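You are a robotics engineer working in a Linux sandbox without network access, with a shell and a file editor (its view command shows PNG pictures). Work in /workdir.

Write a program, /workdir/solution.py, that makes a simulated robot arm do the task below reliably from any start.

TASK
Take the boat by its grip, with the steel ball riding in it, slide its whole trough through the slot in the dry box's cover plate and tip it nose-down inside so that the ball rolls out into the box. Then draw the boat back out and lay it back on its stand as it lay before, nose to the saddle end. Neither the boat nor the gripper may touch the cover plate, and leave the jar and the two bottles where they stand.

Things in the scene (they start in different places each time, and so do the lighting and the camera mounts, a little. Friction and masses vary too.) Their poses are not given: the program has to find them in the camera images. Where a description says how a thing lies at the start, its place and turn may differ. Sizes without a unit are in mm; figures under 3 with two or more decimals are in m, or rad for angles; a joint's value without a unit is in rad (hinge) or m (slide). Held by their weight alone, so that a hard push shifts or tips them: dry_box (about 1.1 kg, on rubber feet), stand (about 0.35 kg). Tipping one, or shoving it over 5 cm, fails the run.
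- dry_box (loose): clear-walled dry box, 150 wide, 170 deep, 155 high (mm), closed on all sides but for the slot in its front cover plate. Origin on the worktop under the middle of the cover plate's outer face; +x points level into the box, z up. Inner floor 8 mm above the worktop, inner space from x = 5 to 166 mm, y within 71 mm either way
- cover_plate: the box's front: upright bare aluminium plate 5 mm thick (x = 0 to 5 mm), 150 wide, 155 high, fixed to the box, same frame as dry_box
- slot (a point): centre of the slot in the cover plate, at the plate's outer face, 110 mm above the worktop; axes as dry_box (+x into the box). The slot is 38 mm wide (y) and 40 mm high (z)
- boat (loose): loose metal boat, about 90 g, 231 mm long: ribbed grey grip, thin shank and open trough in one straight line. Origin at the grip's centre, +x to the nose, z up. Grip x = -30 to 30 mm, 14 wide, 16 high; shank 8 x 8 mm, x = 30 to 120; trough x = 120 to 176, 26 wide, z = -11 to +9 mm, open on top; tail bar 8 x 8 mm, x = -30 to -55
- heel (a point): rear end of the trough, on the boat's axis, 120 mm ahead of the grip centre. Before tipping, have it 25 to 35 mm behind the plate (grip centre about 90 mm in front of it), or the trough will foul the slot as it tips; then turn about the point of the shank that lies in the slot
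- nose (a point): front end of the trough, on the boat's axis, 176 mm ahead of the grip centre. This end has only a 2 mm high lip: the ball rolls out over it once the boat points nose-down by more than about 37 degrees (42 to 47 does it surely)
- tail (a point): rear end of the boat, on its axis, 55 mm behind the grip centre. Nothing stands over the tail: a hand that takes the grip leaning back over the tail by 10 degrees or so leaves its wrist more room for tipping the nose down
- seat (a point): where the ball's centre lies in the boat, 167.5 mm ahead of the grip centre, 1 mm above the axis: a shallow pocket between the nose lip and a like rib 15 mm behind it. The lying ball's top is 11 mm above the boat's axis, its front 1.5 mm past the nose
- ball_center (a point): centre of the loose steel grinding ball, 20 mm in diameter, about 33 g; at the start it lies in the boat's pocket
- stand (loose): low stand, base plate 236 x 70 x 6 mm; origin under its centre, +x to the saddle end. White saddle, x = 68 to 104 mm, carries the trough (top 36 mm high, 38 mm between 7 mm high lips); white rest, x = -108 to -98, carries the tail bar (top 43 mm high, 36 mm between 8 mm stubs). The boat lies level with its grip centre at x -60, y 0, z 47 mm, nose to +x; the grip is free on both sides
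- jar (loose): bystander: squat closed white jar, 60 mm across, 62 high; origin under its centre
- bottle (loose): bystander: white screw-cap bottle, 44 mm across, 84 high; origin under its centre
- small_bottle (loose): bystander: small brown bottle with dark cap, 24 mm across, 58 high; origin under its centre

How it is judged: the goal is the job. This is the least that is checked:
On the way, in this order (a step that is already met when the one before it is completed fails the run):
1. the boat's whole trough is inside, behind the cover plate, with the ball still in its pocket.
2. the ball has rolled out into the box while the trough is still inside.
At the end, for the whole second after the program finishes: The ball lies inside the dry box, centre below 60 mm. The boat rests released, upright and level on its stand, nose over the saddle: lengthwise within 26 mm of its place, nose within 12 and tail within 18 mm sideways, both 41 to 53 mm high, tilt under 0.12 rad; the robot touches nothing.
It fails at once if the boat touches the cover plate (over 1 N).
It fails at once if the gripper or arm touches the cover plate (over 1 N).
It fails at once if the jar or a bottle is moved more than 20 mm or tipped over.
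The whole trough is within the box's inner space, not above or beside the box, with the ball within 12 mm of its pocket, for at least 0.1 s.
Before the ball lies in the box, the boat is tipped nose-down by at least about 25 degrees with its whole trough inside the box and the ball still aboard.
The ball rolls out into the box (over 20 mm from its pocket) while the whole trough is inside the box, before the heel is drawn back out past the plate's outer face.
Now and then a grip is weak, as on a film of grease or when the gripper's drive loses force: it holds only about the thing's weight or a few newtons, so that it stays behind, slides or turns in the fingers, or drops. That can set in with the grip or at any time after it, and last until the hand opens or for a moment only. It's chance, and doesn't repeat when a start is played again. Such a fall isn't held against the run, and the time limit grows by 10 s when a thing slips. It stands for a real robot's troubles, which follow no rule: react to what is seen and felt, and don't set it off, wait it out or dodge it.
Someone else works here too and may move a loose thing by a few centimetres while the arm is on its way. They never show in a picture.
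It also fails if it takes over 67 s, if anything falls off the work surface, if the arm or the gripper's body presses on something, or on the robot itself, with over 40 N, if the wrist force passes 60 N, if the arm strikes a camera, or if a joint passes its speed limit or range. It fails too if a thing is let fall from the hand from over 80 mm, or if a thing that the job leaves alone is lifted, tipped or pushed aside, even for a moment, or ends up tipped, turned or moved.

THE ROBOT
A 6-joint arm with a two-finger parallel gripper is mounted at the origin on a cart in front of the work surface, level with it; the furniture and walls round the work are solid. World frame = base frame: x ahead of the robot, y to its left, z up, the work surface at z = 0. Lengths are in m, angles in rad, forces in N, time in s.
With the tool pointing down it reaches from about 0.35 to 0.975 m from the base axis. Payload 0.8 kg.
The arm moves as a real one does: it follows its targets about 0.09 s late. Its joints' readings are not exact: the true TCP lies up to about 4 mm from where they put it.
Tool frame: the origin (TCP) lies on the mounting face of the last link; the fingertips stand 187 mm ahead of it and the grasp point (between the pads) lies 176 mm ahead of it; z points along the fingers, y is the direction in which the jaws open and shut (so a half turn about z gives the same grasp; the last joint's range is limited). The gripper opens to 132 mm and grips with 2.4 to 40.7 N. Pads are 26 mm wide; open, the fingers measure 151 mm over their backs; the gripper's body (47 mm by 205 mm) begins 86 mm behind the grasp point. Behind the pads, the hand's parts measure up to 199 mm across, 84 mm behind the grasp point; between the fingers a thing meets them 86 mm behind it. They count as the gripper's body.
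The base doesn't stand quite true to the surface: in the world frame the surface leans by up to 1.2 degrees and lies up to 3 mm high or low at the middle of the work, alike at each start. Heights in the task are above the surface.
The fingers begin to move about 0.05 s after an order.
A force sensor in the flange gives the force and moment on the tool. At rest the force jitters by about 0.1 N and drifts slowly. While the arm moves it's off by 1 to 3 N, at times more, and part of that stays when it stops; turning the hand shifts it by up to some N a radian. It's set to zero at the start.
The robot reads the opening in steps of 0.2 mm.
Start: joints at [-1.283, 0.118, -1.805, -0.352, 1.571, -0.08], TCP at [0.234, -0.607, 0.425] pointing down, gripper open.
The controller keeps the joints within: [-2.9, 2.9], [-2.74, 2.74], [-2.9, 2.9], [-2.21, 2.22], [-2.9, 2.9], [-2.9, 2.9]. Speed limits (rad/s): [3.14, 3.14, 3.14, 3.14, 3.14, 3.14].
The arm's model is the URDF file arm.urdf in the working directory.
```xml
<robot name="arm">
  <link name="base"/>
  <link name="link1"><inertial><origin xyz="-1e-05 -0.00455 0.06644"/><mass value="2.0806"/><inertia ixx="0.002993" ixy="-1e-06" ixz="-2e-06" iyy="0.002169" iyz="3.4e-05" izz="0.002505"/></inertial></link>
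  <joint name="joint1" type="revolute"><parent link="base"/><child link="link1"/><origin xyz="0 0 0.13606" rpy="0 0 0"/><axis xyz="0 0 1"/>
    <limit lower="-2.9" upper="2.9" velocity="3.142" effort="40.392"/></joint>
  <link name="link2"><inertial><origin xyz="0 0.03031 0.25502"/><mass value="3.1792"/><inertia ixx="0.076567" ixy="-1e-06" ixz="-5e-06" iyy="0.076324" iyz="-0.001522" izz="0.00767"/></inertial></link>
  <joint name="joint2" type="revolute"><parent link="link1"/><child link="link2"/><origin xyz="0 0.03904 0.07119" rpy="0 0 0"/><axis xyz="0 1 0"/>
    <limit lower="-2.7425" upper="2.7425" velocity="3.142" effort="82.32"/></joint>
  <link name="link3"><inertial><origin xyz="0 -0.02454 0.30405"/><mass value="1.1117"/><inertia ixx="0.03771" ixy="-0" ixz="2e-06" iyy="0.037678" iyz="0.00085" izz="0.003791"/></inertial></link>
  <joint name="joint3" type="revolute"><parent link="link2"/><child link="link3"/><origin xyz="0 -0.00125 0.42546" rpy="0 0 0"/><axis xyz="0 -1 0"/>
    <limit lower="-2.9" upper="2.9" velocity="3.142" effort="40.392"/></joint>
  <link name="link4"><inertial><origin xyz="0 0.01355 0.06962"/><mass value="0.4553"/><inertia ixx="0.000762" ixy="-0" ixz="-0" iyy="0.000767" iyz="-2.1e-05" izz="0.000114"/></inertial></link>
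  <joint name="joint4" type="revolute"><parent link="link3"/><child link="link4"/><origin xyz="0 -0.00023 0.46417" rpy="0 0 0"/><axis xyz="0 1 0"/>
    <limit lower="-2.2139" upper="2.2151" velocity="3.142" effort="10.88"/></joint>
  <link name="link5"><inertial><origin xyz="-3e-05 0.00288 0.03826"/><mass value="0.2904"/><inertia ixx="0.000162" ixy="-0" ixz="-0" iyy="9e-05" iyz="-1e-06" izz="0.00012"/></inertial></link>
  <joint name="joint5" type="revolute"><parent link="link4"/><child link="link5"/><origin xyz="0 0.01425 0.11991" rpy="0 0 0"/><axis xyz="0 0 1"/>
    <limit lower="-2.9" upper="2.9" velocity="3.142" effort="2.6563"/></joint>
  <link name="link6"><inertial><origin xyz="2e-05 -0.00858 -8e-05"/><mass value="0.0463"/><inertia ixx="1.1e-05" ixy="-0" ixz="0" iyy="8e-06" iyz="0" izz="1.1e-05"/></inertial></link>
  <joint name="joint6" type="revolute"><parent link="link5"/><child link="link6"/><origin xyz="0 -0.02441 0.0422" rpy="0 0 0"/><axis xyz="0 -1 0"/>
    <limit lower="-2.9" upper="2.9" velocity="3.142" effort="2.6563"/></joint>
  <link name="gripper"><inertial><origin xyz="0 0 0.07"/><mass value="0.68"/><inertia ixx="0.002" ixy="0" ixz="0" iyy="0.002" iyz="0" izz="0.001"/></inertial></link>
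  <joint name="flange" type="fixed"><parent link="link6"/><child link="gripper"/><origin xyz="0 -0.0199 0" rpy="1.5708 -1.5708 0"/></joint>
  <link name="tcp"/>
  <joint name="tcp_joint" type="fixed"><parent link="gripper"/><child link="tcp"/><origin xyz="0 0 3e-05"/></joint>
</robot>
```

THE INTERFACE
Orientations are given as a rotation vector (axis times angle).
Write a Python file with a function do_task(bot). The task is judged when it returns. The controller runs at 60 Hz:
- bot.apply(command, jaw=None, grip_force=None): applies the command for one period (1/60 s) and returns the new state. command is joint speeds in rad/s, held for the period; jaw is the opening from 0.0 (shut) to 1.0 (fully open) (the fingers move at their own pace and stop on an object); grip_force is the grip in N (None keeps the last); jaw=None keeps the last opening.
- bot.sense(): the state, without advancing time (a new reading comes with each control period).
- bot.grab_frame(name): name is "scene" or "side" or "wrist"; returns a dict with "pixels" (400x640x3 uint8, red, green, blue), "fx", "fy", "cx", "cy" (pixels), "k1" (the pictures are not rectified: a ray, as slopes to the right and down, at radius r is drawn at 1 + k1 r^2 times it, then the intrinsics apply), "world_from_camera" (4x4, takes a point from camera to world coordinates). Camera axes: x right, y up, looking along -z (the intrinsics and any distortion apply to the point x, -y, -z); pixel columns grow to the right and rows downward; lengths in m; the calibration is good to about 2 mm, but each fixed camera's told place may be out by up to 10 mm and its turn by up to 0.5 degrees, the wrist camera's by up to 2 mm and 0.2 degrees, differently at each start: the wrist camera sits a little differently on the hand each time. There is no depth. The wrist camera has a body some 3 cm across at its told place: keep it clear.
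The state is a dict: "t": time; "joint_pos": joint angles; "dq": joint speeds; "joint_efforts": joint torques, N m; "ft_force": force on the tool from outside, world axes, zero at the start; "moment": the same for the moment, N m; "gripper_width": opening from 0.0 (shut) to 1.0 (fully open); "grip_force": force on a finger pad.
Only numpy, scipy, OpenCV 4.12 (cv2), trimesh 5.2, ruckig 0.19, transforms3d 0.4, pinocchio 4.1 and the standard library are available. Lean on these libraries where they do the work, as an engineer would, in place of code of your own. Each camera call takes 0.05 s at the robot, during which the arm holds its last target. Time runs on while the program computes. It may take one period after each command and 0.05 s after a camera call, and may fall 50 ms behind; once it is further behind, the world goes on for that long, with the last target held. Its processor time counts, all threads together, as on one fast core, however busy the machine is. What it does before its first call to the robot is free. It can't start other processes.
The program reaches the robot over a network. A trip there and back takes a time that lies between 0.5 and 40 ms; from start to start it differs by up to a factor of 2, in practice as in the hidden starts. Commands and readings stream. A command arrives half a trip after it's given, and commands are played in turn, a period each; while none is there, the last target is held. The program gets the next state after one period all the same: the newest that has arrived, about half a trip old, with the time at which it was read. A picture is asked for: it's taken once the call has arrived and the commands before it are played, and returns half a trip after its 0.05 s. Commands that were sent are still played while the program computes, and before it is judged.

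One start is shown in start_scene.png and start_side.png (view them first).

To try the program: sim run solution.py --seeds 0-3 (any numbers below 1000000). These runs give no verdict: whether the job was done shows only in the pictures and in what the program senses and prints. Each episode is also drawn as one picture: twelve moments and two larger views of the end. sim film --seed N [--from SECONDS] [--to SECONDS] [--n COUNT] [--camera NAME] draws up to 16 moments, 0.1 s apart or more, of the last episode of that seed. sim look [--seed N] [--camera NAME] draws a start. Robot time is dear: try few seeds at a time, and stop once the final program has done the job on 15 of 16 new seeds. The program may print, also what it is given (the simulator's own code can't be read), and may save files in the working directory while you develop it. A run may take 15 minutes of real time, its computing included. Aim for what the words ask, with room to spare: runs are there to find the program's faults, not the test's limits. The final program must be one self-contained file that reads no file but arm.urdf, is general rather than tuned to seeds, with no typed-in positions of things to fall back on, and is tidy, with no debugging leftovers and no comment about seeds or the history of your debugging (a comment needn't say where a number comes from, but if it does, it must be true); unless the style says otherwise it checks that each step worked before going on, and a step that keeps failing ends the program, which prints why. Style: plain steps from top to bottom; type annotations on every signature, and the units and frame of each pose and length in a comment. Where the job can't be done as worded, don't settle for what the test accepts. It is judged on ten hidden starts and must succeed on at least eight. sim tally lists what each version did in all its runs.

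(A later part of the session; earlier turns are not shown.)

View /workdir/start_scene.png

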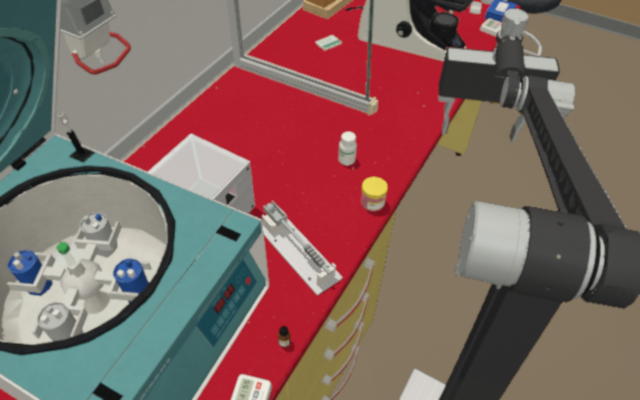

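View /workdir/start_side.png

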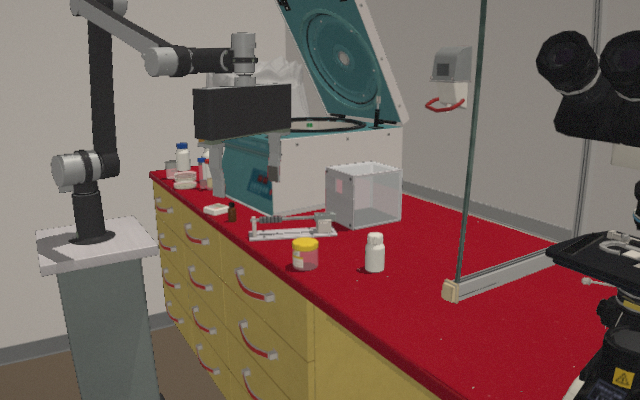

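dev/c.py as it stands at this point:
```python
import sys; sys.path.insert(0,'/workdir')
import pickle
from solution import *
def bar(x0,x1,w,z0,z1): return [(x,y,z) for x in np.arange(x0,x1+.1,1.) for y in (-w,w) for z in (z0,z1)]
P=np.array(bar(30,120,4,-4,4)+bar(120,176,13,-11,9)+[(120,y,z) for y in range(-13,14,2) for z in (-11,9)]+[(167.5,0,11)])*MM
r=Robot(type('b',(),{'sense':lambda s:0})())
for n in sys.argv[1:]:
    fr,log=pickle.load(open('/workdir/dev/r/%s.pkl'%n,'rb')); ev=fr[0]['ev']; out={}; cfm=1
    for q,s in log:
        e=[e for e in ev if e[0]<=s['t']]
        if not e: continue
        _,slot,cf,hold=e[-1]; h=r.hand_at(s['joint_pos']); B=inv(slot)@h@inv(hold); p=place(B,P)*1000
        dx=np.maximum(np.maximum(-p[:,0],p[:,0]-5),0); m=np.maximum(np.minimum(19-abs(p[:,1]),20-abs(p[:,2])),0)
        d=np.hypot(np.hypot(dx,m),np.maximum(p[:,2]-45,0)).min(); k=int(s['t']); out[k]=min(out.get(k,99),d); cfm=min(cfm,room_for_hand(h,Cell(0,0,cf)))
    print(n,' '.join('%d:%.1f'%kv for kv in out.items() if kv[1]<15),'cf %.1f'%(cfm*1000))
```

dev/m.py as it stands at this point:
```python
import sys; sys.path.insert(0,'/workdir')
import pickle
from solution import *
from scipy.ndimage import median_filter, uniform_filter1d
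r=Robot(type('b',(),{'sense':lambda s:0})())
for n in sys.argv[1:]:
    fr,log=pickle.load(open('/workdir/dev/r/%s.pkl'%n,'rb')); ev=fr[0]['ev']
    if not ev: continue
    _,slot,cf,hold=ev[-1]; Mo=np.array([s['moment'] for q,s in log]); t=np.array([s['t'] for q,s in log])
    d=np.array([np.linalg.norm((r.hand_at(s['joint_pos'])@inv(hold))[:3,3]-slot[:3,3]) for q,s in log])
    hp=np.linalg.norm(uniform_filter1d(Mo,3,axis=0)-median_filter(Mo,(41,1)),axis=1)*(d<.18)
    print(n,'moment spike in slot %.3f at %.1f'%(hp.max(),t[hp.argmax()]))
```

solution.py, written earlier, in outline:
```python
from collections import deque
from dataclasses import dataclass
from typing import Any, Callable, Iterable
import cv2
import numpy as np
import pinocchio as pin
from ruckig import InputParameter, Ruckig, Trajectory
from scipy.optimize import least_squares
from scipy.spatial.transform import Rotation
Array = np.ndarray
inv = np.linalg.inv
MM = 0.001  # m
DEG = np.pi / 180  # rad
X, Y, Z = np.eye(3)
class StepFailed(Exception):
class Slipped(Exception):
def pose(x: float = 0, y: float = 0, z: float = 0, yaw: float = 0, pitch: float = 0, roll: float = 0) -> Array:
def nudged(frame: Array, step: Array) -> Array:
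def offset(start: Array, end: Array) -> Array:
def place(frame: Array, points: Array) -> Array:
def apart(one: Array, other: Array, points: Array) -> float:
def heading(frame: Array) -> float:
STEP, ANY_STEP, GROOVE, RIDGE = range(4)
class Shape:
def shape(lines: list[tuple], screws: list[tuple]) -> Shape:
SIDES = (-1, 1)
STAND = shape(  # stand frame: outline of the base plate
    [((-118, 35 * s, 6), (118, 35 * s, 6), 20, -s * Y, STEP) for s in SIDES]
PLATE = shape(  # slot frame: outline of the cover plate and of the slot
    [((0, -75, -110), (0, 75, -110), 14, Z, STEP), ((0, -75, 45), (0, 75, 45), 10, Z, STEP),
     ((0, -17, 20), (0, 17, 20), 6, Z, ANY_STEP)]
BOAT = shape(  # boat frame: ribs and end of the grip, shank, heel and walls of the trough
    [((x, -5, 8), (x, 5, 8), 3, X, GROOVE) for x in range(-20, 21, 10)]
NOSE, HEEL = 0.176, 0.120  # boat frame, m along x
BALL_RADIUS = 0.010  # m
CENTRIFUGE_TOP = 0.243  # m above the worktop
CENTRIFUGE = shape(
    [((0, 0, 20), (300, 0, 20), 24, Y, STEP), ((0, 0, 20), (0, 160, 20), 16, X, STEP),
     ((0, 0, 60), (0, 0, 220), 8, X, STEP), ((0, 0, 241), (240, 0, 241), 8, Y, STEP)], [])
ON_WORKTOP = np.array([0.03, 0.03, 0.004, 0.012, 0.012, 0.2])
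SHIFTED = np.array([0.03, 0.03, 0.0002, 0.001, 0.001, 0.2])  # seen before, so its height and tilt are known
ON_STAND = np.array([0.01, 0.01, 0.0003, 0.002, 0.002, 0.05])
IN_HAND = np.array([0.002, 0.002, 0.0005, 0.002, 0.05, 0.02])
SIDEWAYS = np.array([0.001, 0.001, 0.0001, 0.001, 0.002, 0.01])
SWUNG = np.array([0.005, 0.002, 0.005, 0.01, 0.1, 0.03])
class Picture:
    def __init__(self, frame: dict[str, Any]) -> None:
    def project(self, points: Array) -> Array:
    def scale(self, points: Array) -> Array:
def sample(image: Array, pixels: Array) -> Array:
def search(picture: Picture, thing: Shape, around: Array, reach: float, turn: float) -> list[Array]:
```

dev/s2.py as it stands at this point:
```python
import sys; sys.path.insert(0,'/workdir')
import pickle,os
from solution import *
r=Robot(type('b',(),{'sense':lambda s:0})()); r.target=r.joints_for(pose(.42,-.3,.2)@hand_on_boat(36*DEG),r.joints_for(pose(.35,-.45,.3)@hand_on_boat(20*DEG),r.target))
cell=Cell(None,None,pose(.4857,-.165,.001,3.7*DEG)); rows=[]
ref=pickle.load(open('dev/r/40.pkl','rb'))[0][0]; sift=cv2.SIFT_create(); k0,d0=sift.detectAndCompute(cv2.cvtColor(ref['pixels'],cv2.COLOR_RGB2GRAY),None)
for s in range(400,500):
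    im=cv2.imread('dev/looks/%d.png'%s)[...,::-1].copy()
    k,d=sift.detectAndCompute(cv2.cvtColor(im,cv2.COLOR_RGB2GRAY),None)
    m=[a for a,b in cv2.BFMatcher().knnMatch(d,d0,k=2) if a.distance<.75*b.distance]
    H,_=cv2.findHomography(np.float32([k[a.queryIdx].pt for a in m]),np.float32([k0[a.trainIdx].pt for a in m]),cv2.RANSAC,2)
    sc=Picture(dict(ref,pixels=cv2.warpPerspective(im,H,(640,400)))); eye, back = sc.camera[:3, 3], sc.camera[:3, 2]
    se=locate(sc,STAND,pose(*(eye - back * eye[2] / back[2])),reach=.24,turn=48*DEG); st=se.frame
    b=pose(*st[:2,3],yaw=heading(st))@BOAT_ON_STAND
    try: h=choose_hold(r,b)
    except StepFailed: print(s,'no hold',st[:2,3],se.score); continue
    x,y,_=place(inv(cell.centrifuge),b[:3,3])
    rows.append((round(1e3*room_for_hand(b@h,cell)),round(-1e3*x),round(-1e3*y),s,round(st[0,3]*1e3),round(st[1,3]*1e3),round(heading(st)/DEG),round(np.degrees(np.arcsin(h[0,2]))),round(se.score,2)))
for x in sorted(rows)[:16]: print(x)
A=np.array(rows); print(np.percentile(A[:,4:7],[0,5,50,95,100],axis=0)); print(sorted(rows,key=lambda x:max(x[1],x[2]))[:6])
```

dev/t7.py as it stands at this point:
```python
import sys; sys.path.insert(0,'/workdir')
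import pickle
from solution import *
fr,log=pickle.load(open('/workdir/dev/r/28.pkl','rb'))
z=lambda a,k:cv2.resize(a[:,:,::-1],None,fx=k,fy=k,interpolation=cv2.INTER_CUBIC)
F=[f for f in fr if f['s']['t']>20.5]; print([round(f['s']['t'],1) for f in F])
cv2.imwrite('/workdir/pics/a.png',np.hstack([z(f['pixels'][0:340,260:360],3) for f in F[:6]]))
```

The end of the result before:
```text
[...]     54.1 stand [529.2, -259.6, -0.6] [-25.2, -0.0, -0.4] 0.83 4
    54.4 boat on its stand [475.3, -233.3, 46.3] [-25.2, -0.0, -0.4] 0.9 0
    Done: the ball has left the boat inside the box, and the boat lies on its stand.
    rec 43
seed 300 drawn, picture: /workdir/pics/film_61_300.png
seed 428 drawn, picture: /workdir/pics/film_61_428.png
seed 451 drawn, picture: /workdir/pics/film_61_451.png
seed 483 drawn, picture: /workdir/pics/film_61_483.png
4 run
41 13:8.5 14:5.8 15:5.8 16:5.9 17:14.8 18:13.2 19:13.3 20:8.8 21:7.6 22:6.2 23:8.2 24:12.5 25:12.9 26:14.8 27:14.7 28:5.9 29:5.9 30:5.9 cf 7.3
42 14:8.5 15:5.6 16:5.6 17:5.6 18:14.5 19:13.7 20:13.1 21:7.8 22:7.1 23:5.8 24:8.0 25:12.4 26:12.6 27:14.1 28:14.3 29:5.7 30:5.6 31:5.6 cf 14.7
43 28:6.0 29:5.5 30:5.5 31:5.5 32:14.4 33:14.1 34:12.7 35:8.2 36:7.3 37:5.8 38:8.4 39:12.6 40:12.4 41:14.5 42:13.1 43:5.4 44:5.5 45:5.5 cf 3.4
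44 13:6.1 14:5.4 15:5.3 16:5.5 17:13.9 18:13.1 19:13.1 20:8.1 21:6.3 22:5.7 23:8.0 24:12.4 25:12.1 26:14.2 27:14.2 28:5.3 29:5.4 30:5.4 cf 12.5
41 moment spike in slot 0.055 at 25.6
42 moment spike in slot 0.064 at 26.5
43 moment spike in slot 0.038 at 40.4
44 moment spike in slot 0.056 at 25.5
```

```bash
cd /workdir && cat > dev/s4.py <<'E'
import sys; sys.path.insert(0,'/workdir')
import pickle,os
from solution import *
ref=pickle.load(open('dev/r/40.pkl','rb'))[0][0]; sift=cv2.SIFT_create(); k0,d0=sift.detectAndCompute(cv2.cvtColor(ref['pixels'],cv2.COLOR_RGB2GRAY),None)
ims=[]
for s in range(400,500):
    im=cv2.imread('dev/looks/%d.png'%s)[...,::-1].copy()
    k,d=sift.detectAndCompute(cv2.cvtColor(im,cv2.COLOR_RGB2GRAY),None)
    m=[a for a,b in cv2.BFMatcher().knnMatch(d,d0,k=2) if a.distance<.75*b.distance]
    H,_=cv2.findHomography(np.float32([k[a.queryIdx].pt for a in m]),np.float32([k0[a.trainIdx].pt for a in m]),cv2.RANSAC,2)
    sc=Picture(dict(ref,pixels=cv2.warpPerspective(im,H,(640,400)))); eye, back = sc.camera[:3, 3], sc.camera[:3, 2]
    st=locate(sc,STAND,pose(*(eye - back * eye[2] / back[2])),reach=.24,turn=48*DEG).frame
    y,x=np.meshgrid(np.arange(140,-140,-2.),np.arange(70,-170,-2.))
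    t=np.nan_to_num(sample(sc.rgb,sc.project(place(st,np.stack([x,y,0*x],-1)*MM)))).astype(np.uint8)[...,::-1].copy()
    cv2.rectangle(t,(70-30,(70+45)//2),(70+30,(70+95)//2),(0,255,0)); cv2.putText(t,str(s),(0,10),0,.35,(0,255,255)); ims.append(t)
ims+= [ims[0]*0]*4
cv2.imwrite('pics/a.png',np.vstack([np.hstack(ims[i:i+13]) for i in range(0,104,13)]))
E
python3 dev/s4.py; rm -rf __pycache__
```

View /workdir/pics/a.png

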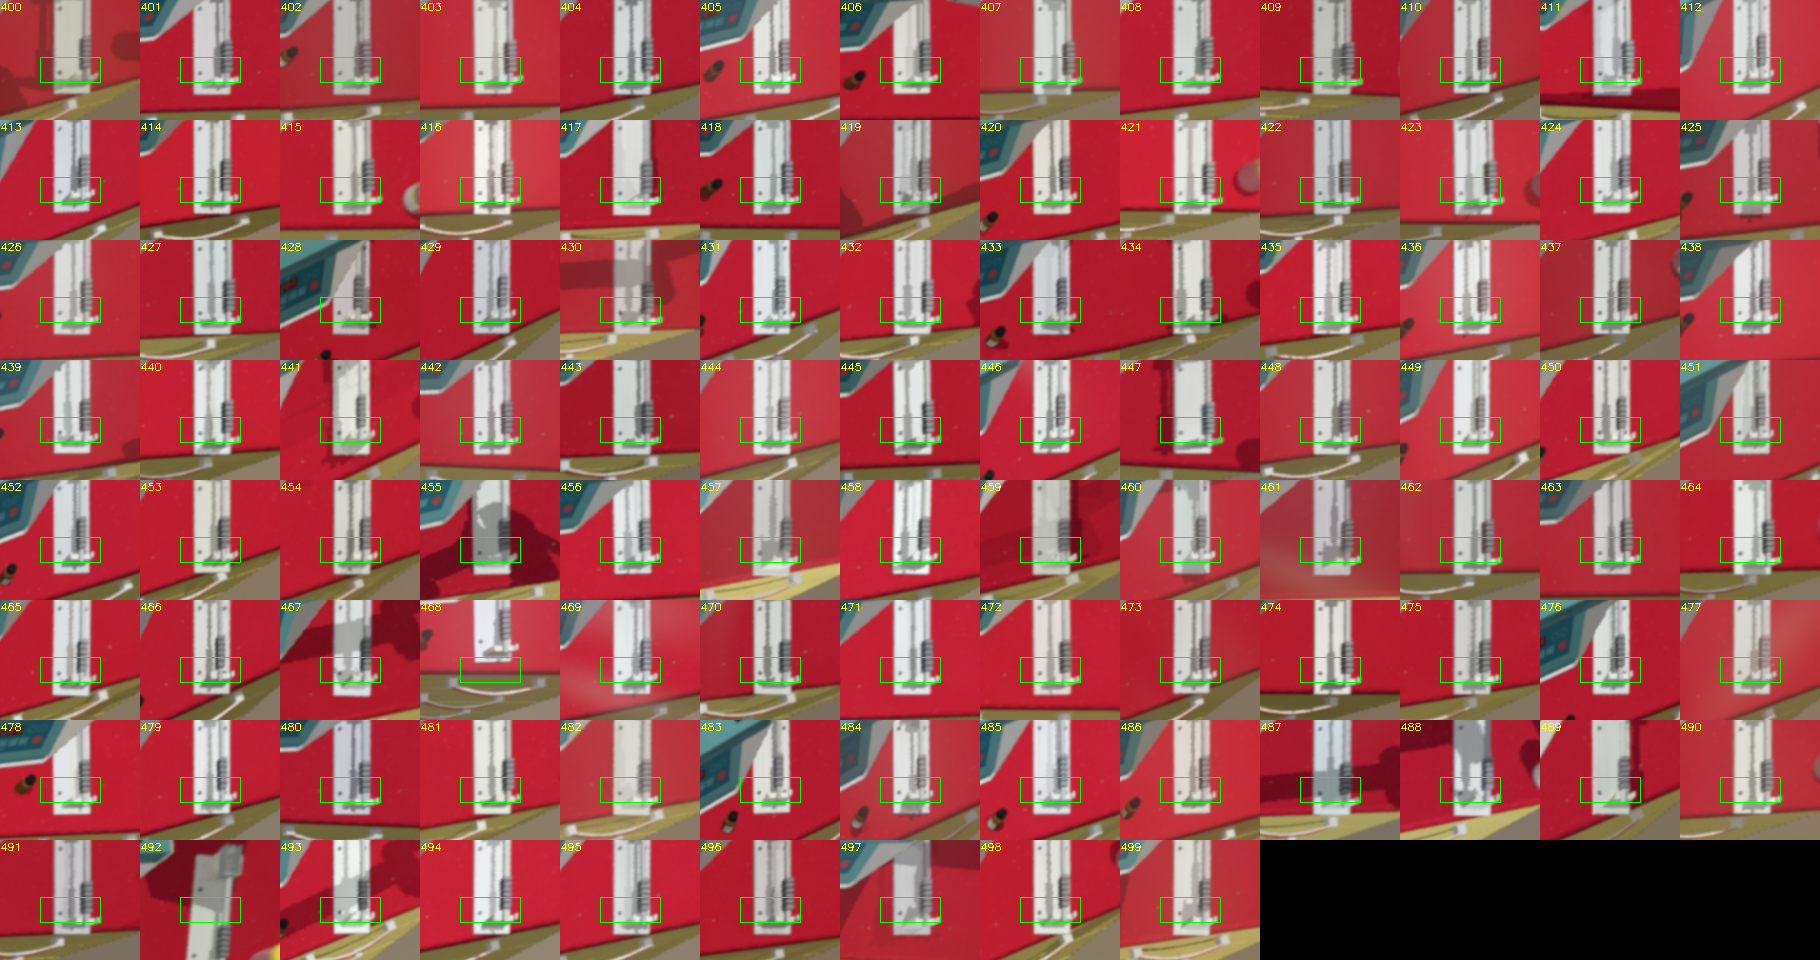

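```bash
cd /workdir && sim run dev/rec.py --seeds 455,468,488,492; cd dev; python3 c.py 45 46 47 48; python3 m.py 45 46 47 48
```

```text
seed 455: ran (41.08 s, 1.66 s of it while the program computed)
  peaks (forces smoothed over 0.04 s; joint_speed as a share of its limit): {'wrist_N': 2.22, 'joint_speed': 0.29}
  printed:
    2.6 stand [496.6, -263.3, 3.6] [-6.4, -0.1, 0.2] 0.56 3
    2.6 cover plate [662.4, -281.9, 112.1] [-1.2, 0.0, -0.4] 1.0 4
    2.6 centrifuge [486.0, -164.8, 0.6] [3.7, -0.0, -0.5] 0.98 0
    4.4 stand [496.6, -261.6, 2.6] [-7.9, 0.2, -0.3] 1.0 4
    4.7 boat on its stand [436.4, -254.1, 49.8] [-7.5, 0.2, -0.3] 0.93 0
    h0.6 h0.2 9.9 cover plate [661.8, -281.8, 112.2] [-1.3, -0.1, -0.5] 0.82 4
    h0.8 17.7 roll 0 skew 2
    h2.2 ball False h2.1 h2.7 35.2 stand [496.0, -261.5, 2.6] [-7.7, 0.2, -0.3] 0.83 2
    39.5 stand [496.6, -261.8, 2.7] [-7.9, 0.2, -0.2] 1.0 4
    39.7 boat on its stand [437.8, -253.2, 49.8] [-7.6, 0.2, -0.2] 0.92 0
    Done: the ball has left the boat inside the box, and the boat lies on its stand.
    rec 45
seed 468: ran (48.47 s, 2.7 s of it while the program computed)
  peaks (forces smoothed over 0.04 s; joint_speed as a share of its limit): {'wrist_N': 2.0, 'joint_speed': 0.35}
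  printed:
    2.7 stand [490.6, -236.3, 1.0] [1.8, -0.0, -0.0] 0.69 3
    2.7 cover plate [630.3, -380.2, 110.6] [-20.0, -0.2, -0.6] 0.98 4
    2.7 centrifuge [486.1, -165.7, -0.0] [3.6, -0.2, -0.3] 0.93 0
    4.5 stand [490.4, -235.6, 0.0] [1.7, 0.1, -0.3] 0.83 2
    4.7 boat on its stand [432.2, -237.3, 47.1] [1.8, 0.2, -0.3] 0.97 0
    The boat slipped at 7.8 s; setting it down to take it anew.
    8.7 boat in the hand [432.3, -240.0, 46.7] [1.9, 0.4, -0.3] 0.92 0
    11.5 stand [490.3, -235.8, 0.3] [1.8, 0.3, -0.3] 0.81 3
    11.7 boat on its stand [431.4, -237.7, 47.5] [1.2, 0.3, -0.3] 0.97 0
    h0.8 h0.5 ball True h0.4 17.6 cover plate [629.1, -379.8, 110.4] [-20.0, -0.2, -0.5] 0.84 4
    h0.2 25.2 roll 0 skew 0
    h1.5 ball False h1.5 h1.6 42.6 stand [490.1, -235.5, 0.3] [1.7, 0.3, -0.3] 0.81 2
    46.9 stand [490.3, -235.8, 0.6] [1.9, 0.5, -0.3] 0.83 3
    47.1 boat on its stand [430.7, -237.5, 48.1] [1.7, 0.6, -0.3] 0.99 0
    Done: the ball has left the boat inside the box, and the boat lies on its stand.
    rec 48
seed 488: ran (43.44 s, 1.7 s of it while the program computed)
  peaks (forces smoothed over 0.04 s; joint_speed as a share of its limit): {'wrist_N': 2.16, 'joint_speed': 0.32}; upsets: ['dry_box was moved 24 mm at 13.8 s']
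  printed:
    2.5 stand [467.5, -383.7, 3.7] [-12.5, -0.0, 0.0] 0.63 2
    2.5 cover plate [631.9, -318.0, 111.4] [-11.5, -0.1, -0.4] 0.89 4
    2.5 centrifuge [484.6, -166.7, 2.4] [3.7, 0.2, -0.4] 0.98 0
    4.1 stand [467.3, -383.1, 2.5] [-12.8, 0.2, -0.2] 1.0 4
    4.3 boat on its stand [409.4, -371.0, 49.6] [-13.2, 0.2, -0.2] 0.93 0
    h0.8 h0.4 9.8 cover plate [631.9, -317.5, 111.3] [-11.6, -0.2, -0.5] 0.79 4
    h0.6 13.9 MOVED
    h0.1 14.1 MOVED
    14.2 cover plate [644.3, -337.6, 111.5] [-11.6, -0.2, -0.5] 0.64 2
    h0.2 20.4 roll 0 skew 0
    h1.4 ball False h1.8 h1.4 37.6 stand [466.6, -383.1, 2.5] [-12.8, 0.2, -0.2] 0.85 2
    41.9 stand [467.2, -383.2, 2.2] [-12.8, 0.2, -0.1] 1.0 4
    42.1 boat on its stand [409.0, -370.1, 49.4] [-12.7, 0.2, -0.1] 0.9 0
    Done: the ball has left the boat inside the box, and the boat lies on its stand.
    rec 47
seed 492: ran (42.18 s, 1.76 s of it while the program computed)
  peaks (forces smoothed over 0.04 s; joint_speed as a share of its limit): {'wrist_N': 2.12, 'joint_speed': 0.34}; upsets: ['dry_box was moved 32 mm at 5.5 s']
  printed:
    2.5 stand [487.4, -388.1, 2.6] [-4.0, 0.2, -0.1] 0.94 3
    2.5 cover plate [659.5, -304.6, 110.2] [-13.5, 0.0, -0.7] 0.89 4
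    2.5 centrifuge [484.1, -168.8, 1.7] [3.7, 0.2, -0.5] 0.98 0
    4.4 stand [487.4, -387.2, 1.4] [-4.0, 0.2, -0.2] 1.0 4
    4.6 boat on its stand [427.2, -381.0, 48.6] [-3.4, 0.2, -0.2] 0.86 0
    h1.0 h0.6 10.2 cover plate [628.8, -311.2, 110.9] [-13.5, 0.0, -0.7] 0.82 3
    h0.2 11.2 cover plate [628.6, -311.2, 110.8] [-13.5, 0.0, -0.7] 0.8 4
    h0.8 19.0 roll 0 skew 5
    h1.2 ball False h1.4 h1.6 36.4 stand [487.3, -386.9, 1.4] [-4.0, 0.2, -0.2] 0.79 2
    40.6 stand [487.4, -387.2, 1.6] [-3.9, 0.3, -0.3] 1.0 4
    40.8 boat on its stand [427.9, -383.3, 48.9] [-4.0, 0.3, -0.3] 0.82 0
    Done: the ball has left the boat inside the box, and the boat lies on its stand.
    rec 46
seed 455 drawn, picture: /workdir/pics/film_65_455.png
seed 468 drawn, picture: /workdir/pics/film_65_468.png
seed 488 drawn, picture: /workdir/pics/film_65_488.png
seed 492 drawn, picture: /workdir/pics/film_65_492.png
4 run
45 13:8.1 14:5.8 15:5.7 16:5.8 17:14.6 18:13.6 19:13.3 20:8.1 21:7.1 22:6.0 23:8.2 24:12.5 25:12.7 26:14.6 27:14.6 28:5.6 29:5.6 30:5.7 cf 13.3
46 14:13.4 15:5.6 16:5.5 17:5.5 18:6.2 19:14.5 20:14.1 21:10.2 22:7.8 23:6.2 24:5.8 25:10.5 26:12.3 27:13.7 28:14.4 29:7.0 30:5.5 31:5.4 32:12.4 35:13.8 36:11.1 37:5.3 38:0.9 39:1.2 40:5.6 cf 13.7
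47 13:6.9 14:6.8 16:5.8 17:5.8 18:5.9 19:5.9 20:14.7 21:14.0 22:11.8 23:7.6 24:8.1 25:6.1 26:9.7 27:13.0 28:12.6 29:14.7 30:13.1 31:5.8 32:5.8 33:5.9 cf 25.2
48 21:5.8 22:5.8 23:5.8 24:5.9 25:14.1 26:14.7 27:11.7 28:7.9 29:8.5 30:6.1 31:10.2 32:13.6 33:13.0 34:14.4 35:13.1 36:5.9 37:5.9 38:6.5 cf 34.9
45 moment spike in slot 0.063 at 15.7
46 moment spike in slot 0.053 at 26.8
47 moment spike in slot 0.050 at 28.2
48 moment spike in slot 0.032 at 33.1
```

```bash
cd /workdir/dev && cat c.py; python3 - <<'E'
import sys; sys.path.insert(0,'/workdir')
import pickle
from solution import *
r=Robot(type('b',(),{'sense':lambda s:0})())
fr,log=pickle.load(open('r/46.pkl','rb')); _,slot,cf,hold=fr[0]['ev'][-1]
np.set_printoptions(suppress=True,precision=2,linewidth=170)
for q,s in log[::10]:
    if 36<s['t']<40:
        b=inv(slot)@r.hand_at(s['joint_pos'])@inv(hold)
        print('%.2f'%s['t'],place(b,np.array([.176,.013,0]))*1e3,place(b,np.array([.176,-.013,0]))*1e3,s['moment'],'%.0f'%(s['gripper_width']*132))
ims=[f['pixels'][...,::-1] for f in (fr[2],fr[-3],fr[-2],fr[-1])]; print([f['s']['t'] for f in fr[-3:]])
cv2.imwrite('../pics/a.png',np.vstack([np.hstack(ims[:2]),np.hstack(ims[2:])]))
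E
```

View /workdir/pics/a.png

```text
import sys; sys.path.insert(0,'/workdir')
import pickle
from solution import *
def bar(x0,x1,w,z0,z1): return [(x,y,z) for x in np.arange(x0,x1+.1,1.) for y in (-w,w) for z in (z0,z1)]
P=np.array(bar(30,120,4,-4,4)+bar(120,176,13,-11,9)+[(120,y,z) for y in range(-13,14,2) for z in (-11,9)]+[(167.5,0,11)])*MM
r=Robot(type('b',(),{'sense':lambda s:0})())
for n in sys.argv[1:]:
    fr,log=pickle.load(open('/workdir/dev/r/%s.pkl'%n,'rb')); ev=fr[0]['ev']; out={}; cfm=1
    for q,s in log:
        e=[e for e in ev if e[0]<=s['t']]
        if not e: continue
        _,slot,cf,hold=e[-1]; h=r.hand_at(s['joint_pos']); B=inv(slot)@h@inv(hold); p=place(B,P)*1000
        dx=np.maximum(np.maximum(-p[:,0],p[:,0]-5),0); m=np.maximum(np.minimum(19-abs(p[:,1]),20-abs(p[:,2])),0)
        d=np.hypot(np.hypot(dx,m),np.maximum(p[:,2]-45,0)).min(); k=int(s['t']); out[k]=min(out.get(k,99),d); cfm=min(cfm,room_for_hand(h,Cell(0,0,cf)))
    print(n,' '.join('%d:%.1f'%kv for kv in out.items() if kv[1]<15),'cf %.1f'%(cfm*1000))
36.08 [-17.13 -76.8  -33.24] [ -13.   -102.47  -33.45] [-0.07  0.51 -0.06] 14
36.38 [-16.28 -77.02 -32.8 ] [ -12.14 -102.69  -32.96] [-0.07  0.49 -0.06] 14
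36.70 [-16.31 -76.8  -33.74] [ -12.16 -102.47  -33.91] [-0.04  0.5  -0.05] 14
37.02 [-15.33 -76.83 -36.68] [ -11.18 -102.49  -36.85] [-0.05  0.5  -0.05] 14
37.39 [-13.18 -75.67 -42.88] [  -8.97 -101.33  -43.08] [-0.04  0.43 -0.03] 14
37.72 [-11.43 -75.32 -49.  ] [  -7.21 -100.98  -49.17] [-0.07  0.52 -0.05] 14
37.98 [ -9.63 -74.65 -53.22] [  -5.37 -100.3   -53.4 ] [-0.07  0.46 -0.03] 14
38.15 [ -8.26 -74.25 -59.7 ] [ -3.99 -99.89 -59.88] [-0.06  0.51 -0.06] 14
38.32 [ -7.26 -73.89 -62.45] [ -2.98 -99.54 -62.63] [-0.06  0.52 -0.05] 14
38.48 [ -6.96 -73.73 -62.32] [ -2.67 -99.37 -62.49] [-0.05  0.49 -0.05] 14
38.65 [ -5.41 -72.3  -58.92] [ -1.02 -97.93 -59.09] [-0.08  0.28 -0.06] 26
38.82 [ -5.55 -72.63 -58.76] [ -1.18 -98.26 -58.94] [-0.07  0.25 -0.05] 60
38.98 [ -5.59 -72.65 -58.98] [ -1.22 -98.28 -59.17] [-0.08  0.28 -0.04] 88
39.15 [ -6.77 -72.3  -59.89] [ -2.42 -97.94 -60.19] [-0.06  0.32 -0.04] 90
39.32 [ -7.65 -72.52 -47.31] [ -3.33 -98.15 -47.56] [-0.06  0.3  -0.03] 90
39.48 [ -7.07 -73.54 -26.17] [ -2.76 -99.18 -26.32] [-0.07  0.29 -0.04] 90
39.65 [ -6.96 -74.18 -13.53] [ -2.66 -99.82 -13.66] [-0.07  0.28 -0.06] 90
39.82 [ -7.37 -74.02 -12.89] [ -3.09 -99.66 -13.08] [-0.05  0.29 -0.05] 90
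39.98 [ -9.44 -74.34 -13.85] [ -5.15 -99.98 -14.11] [-0.05  0.3  -0.03] 90
[36.2833, 36.4667, 40.55]
```

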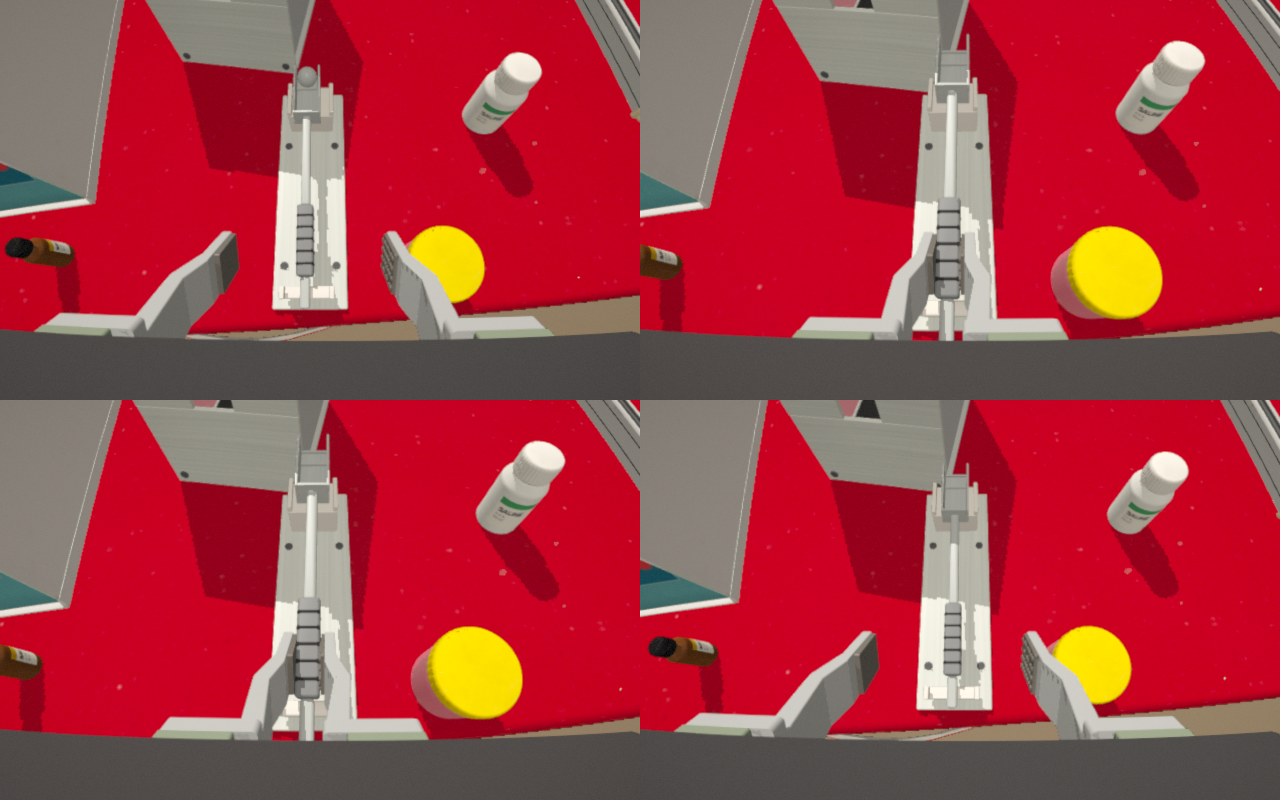

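```bash
cd /workdir && md5sum solution.py && sim run solution.py --seeds 600-603 && sim run solution.py --seeds 604-607
```

```text
d712464496cb1777845cade4ce29947f  solution.py
seed 600: ran (40.76 s, 1.38 s of it while the program computed)
  peaks (forces smoothed over 0.04 s; joint_speed as a share of its limit): {'wrist_N': 2.12, 'joint_speed': 0.32}
  printed:
    Done: the ball has left the boat inside the box, and the boat lies on its stand.
seed 601: ran (41.0 s, 1.56 s of it while the program computed)
  peaks (forces smoothed over 0.04 s; joint_speed as a share of its limit): {'wrist_N': 2.08, 'joint_speed': 0.33}
  printed:
    Done: the ball has left the boat inside the box, and the boat lies on its stand.
seed 602: ran (47.13 s, 2.42 s of it while the program computed)
  peaks (forces smoothed over 0.04 s; joint_speed as a share of its limit): {'wrist_N': 2.04, 'joint_speed': 0.3}
  printed:
    The boat slipped at 7.1 s; setting it down to take it anew.
    Done: the ball has left the boat inside the box, and the boat lies on its stand.
seed 603: ran (40.77 s, 1.35 s of it while the program computed)
  peaks (forces smoothed over 0.04 s; joint_speed as a share of its limit): {'wrist_N': 1.89, 'joint_speed': 0.33}
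  printed:
    Done: the ball has left the boat inside the box, and the boat lies on its stand.
seed 600 drawn, picture: /workdir/pics/film_69_600.png
seed 601 drawn, picture: /workdir/pics/film_69_601.png
seed 602 drawn, picture: /workdir/pics/film_69_602.png
seed 603 drawn, picture: /workdir/pics/film_69_603.png
4 run
seed 604: ran (44.79 s, 1.45 s of it while the program computed)
  peaks (forces smoothed over 0.04 s; joint_speed as a share of its limit): {'wrist_N': 2.03, 'joint_speed': 0.27}; upsets: ['dry_box was moved 19 mm at 14.5 s']
  printed:
    Done: the ball has left the boat inside the box, and the boat lies on its stand.
seed 605: ran (46.9 s, 2.4 s of it while the program computed)
  peaks (forces smoothed over 0.04 s; joint_speed as a share of its limit): {'wrist_N': 2.04, 'joint_speed': 0.31}
  printed:
    The boat slipped at 7.2 s; setting it down to take it anew.
    Done: the ball has left the boat inside the box, and the boat lies on its stand.
seed 606: ran (42.48 s, 1.74 s of it while the program computed)
  peaks (forces smoothed over 0.04 s; joint_speed as a share of its limit): {'wrist_N': 2.17, 'joint_speed': 0.35}; upsets: ['dry_box was moved 31 mm at 3.7 s']
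  printed:
    Done: the ball has left the boat inside the box, and the boat lies on its stand.
seed 607: ran (41.11 s, 1.56 s of it while the program computed)
  peaks (forces smoothed over 0.04 s; joint_speed as a share of its limit): {'wrist_N': 2.45, 'joint_speed': 0.32}; upsets: ['dry_box was moved 21 mm at 3.1 s']
  printed:
    Done: the ball has left the boat inside the box, and the boat lies on its stand.
seed 604 drawn, picture: /workdir/pics/film_73_604.png
seed 605 drawn, picture: /workdir/pics/film_73_605.png
seed 606 drawn, picture: /workdir/pics/film_73_606.png
seed 607 drawn, picture: /workdir/pics/film_73_607.png
4 run
```

```bash
cd /workdir && sim run solution.py --seeds 608-611; python3 - <<'E'
import cv2,glob,numpy as np
ims=[]
for s in [455,468,488,492]+list(range(600,612)):
    f=sorted(glob.glob('pics/film_*_%d.png'%s))[-1]; im=cv2.imread(f)
    t=np.hstack([im[675:1040,150:450],cv2.resize(im[810:1000,830:1030],(200,190)).repeat(1,0)[:190].copy().__class__ and np.vstack([im[810:1000,830:1030],im[225:400,640:840]])]).copy()
    cv2.putText(t,str(s),(3,355),0,.7,(0,255,255),2); ims.append(t)
cv2.imwrite('pics/a.png',np.vstack([np.hstack(ims[i:i+4]) for i in range(0,16,4)]))
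E
```

View /workdir/pics/a.png

```text
seed 608: ran (41.98 s, 1.55 s of it while the program computed)
  peaks (forces smoothed over 0.04 s; joint_speed as a share of its limit): {'wrist_N': 2.14, 'joint_speed': 0.27}; upsets: ['dry_box was moved 16 mm at 3.6 s']
  printed:
    Done: the ball has left the boat inside the box, and the boat lies on its stand.
seed 609: ran (41.0 s, 1.63 s of it while the program computed)
  peaks (forces smoothed over 0.04 s; joint_speed as a share of its limit): {'wrist_N': 1.99, 'joint_speed': 0.26}; upsets: ['dry_box was moved 28 mm at 3.7 s']
  printed:
    Done: the ball has left the boat inside the box, and the boat lies on its stand.
seed 610: ran (40.11 s, 1.34 s of it while the program computed)
  peaks (forces smoothed over 0.04 s; joint_speed as a share of its limit): {'wrist_N': 2.09, 'joint_speed': 0.32}
  printed:
    Done: the ball has left the boat inside the box, and the boat lies on its stand.
seed 611: ran (40.29 s, 1.43 s of it while the program computed)
  peaks (forces smoothed over 0.04 s; joint_speed as a share of its limit): {'wrist_N': 2.06, 'joint_speed': 0.35}
  printed:
    Done: the ball has left the boat inside the box, and the boat lies on its stand.
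seed 608 drawn, picture: /workdir/pics/film_77_608.png
seed 609 drawn, picture: /workdir/pics/film_77_609.png
seed 610 drawn, picture: /workdir/pics/film_77_610.png
seed 611 drawn, picture: /workdir/pics/film_77_611.png
4 run
```

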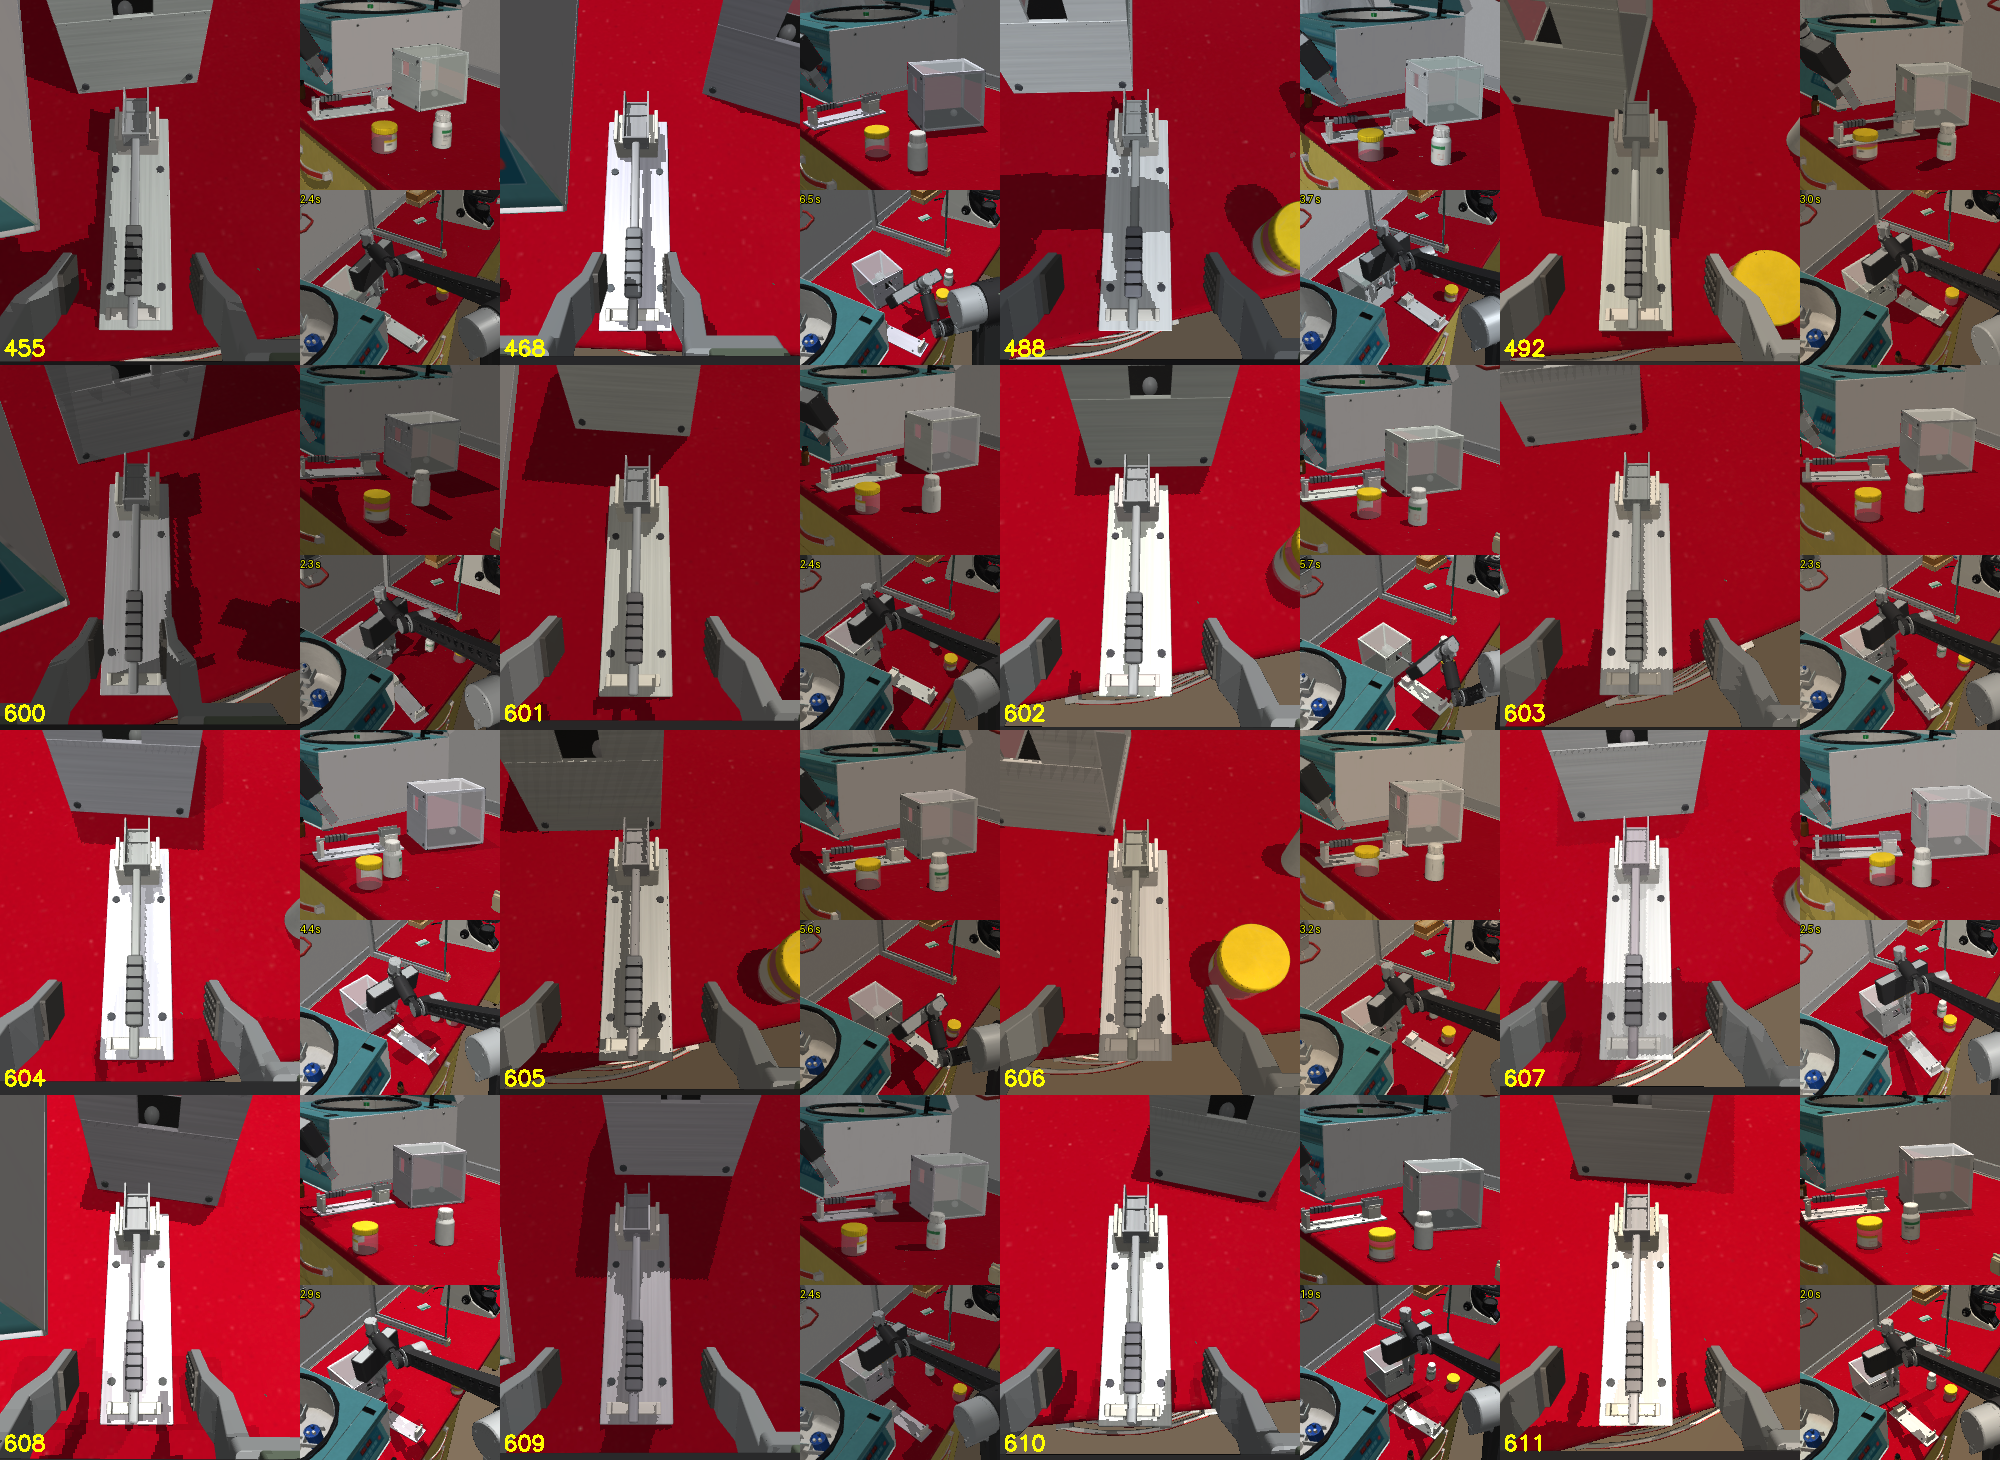

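```bash
cd /workdir && sim tally; md5sum solution.py; awk 'length>120' solution.py; grep -n -i 'seed\|print(\|open(' solution.py; python3 - <<'E'
import ast
t=ast.parse(open('solution.py').read())
print([f.name for f in ast.walk(t) if isinstance(f,ast.FunctionDef) and (f.returns is None or any(a.annotation is None and a.arg!='self' for a in f.args.args))])
used={n.id for n in ast.walk(t) if isinstance(n,ast.Name) and isinstance(n.ctx,ast.Load)}
names=[a.asname or a.name for n in t.body if isinstance(n,(ast.Import,ast.ImportFrom)) for a in n.names]+[n.name for n in t.body if isinstance(n,(ast.FunctionDef,ast.ClassDef))]+[x.id for n in t.body if isinstance(n,ast.Assign) for y in n.targets for x in ast.walk(y) if isinstance(x,ast.Name)]
print('unused',[n for n in names if n not in used])
E
```

```text
version 1, dev/p0.py: 1 runs, on seeds 1; peak wrist force 0 N, highest fall 0 mm, largest shift of a thing to be left alone 0 mm
version 2, dev/p1.py: 1 runs, on seeds 1; peak wrist force 2 N, highest fall 0 mm, largest shift of a thing to be left alone 0 mm
version 3, dev/p2.py: 10 runs, on seeds 2-11; peak wrist force 3 N, highest fall 0 mm, largest shift of a thing to be left alone 0 mm
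version 4, dev/rec.py: 5 runs, on seeds 4-8; peak wrist force 3 N, highest fall 24 mm, largest shift of a thing to be left alone 0 mm
version 5, dev/rec.py: 4 runs, on seeds 8-11; peak wrist force 5 N, highest fall 27 mm, largest shift of a thing to be left alone 0 mm
version 6, dev/rec.py: 4 runs, on seeds 5-6,8-9; peak wrist force 2 N, highest fall 17 mm, largest shift of a thing to be left alone 0 mm
version 7, dev/rec.py: 9 runs, on seeds 5,12-19; peak wrist force 6 N, highest fall 124 mm, largest shift of a thing to be left alone 0 mm
version 8, dev/rec.py: 31 runs, on seeds 18,20-21,100-107,200-207,300-303,428,451,455,468,483,488,492; peak wrist force 44 N, highest fall 25 mm, largest shift of a thing to be left alone 0 mm
version 9, solution.py as it stands: 12 runs, on seeds 600-611; peak wrist force 2 N, highest fall 29 mm, largest shift of a thing to be left alone 0 mm
d712464496cb1777845cade4ce29947f  solution.py
389:    def joints_for(self, hand: Array, seed: Array) -> Array:
390:        """Joint angles (rad) near `seed` that put the hand at a pose (m)."""
391:        joints, goal = seed.copy(), hand @ inv(HAND_IN_TOOL)
737:            print(f"The boat drooped by {droop / DEG:.1f} degrees in the box; levelling it.")
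878:                print(f"The boat slipped at {robot.state['t']:.1f} s; setting it down to take it anew.")
889:        print("Done: the ball has left the boat inside the box, and the boat lies on its stand.")
891:        print(f"Stopped: {failure}.")
[]
unused ['Rotation', 'do_task']
```

```bash
cd /workdir && cp solution.py dev/validated.py && sed -i '/^from scipy.spatial.transform import Rotation$/d; s/hand: Array, seed: Array/hand: Array, guess: Array/; s/near `seed` that/near `guess` that/; s/= seed.copy()/= guess.copy()/' solution.py && diff dev/validated.py solution.py; sim run solution.py --seeds 612; rm -rf __pycache__; sim tally | tail -2
```

```text
16d15
< from scipy.spatial.transform import Rotation
389,391c388,390
<     def joints_for(self, hand: Array, seed: Array) -> Array:
<         """Joint angles (rad) near `seed` that put the hand at a pose (m)."""
<         joints, goal = seed.copy(), hand @ inv(HAND_IN_TOOL)
---
>     def joints_for(self, hand: Array, guess: Array) -> Array:
>         """Joint angles (rad) near `guess` that put the hand at a pose (m)."""
>         joints, goal = guess.copy(), hand @ inv(HAND_IN_TOOL)
seed 612: ran (40.58 s, 1.38 s of it while the program computed)
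  peaks (forces smoothed over 0.04 s; joint_speed as a share of its limit): {'wrist_N': 2.06, 'joint_speed': 0.39}
  printed:
    Done: the ball has left the boat inside the box, and the boat lies on its stand.
seed 612 drawn, picture: /workdir/pics/film_78_612.png
1 run
version 9, solution.py: 12 runs, on seeds 600-611; peak wrist force 2 N, highest fall 29 mm, largest shift of a thing to be left alone 0 mm
version 10, solution.py as it stands: 1 runs, on seeds 612; peak wrist force 2 N, highest fall 28 mm, largest shift of a thing to be left alone 0 mm
```

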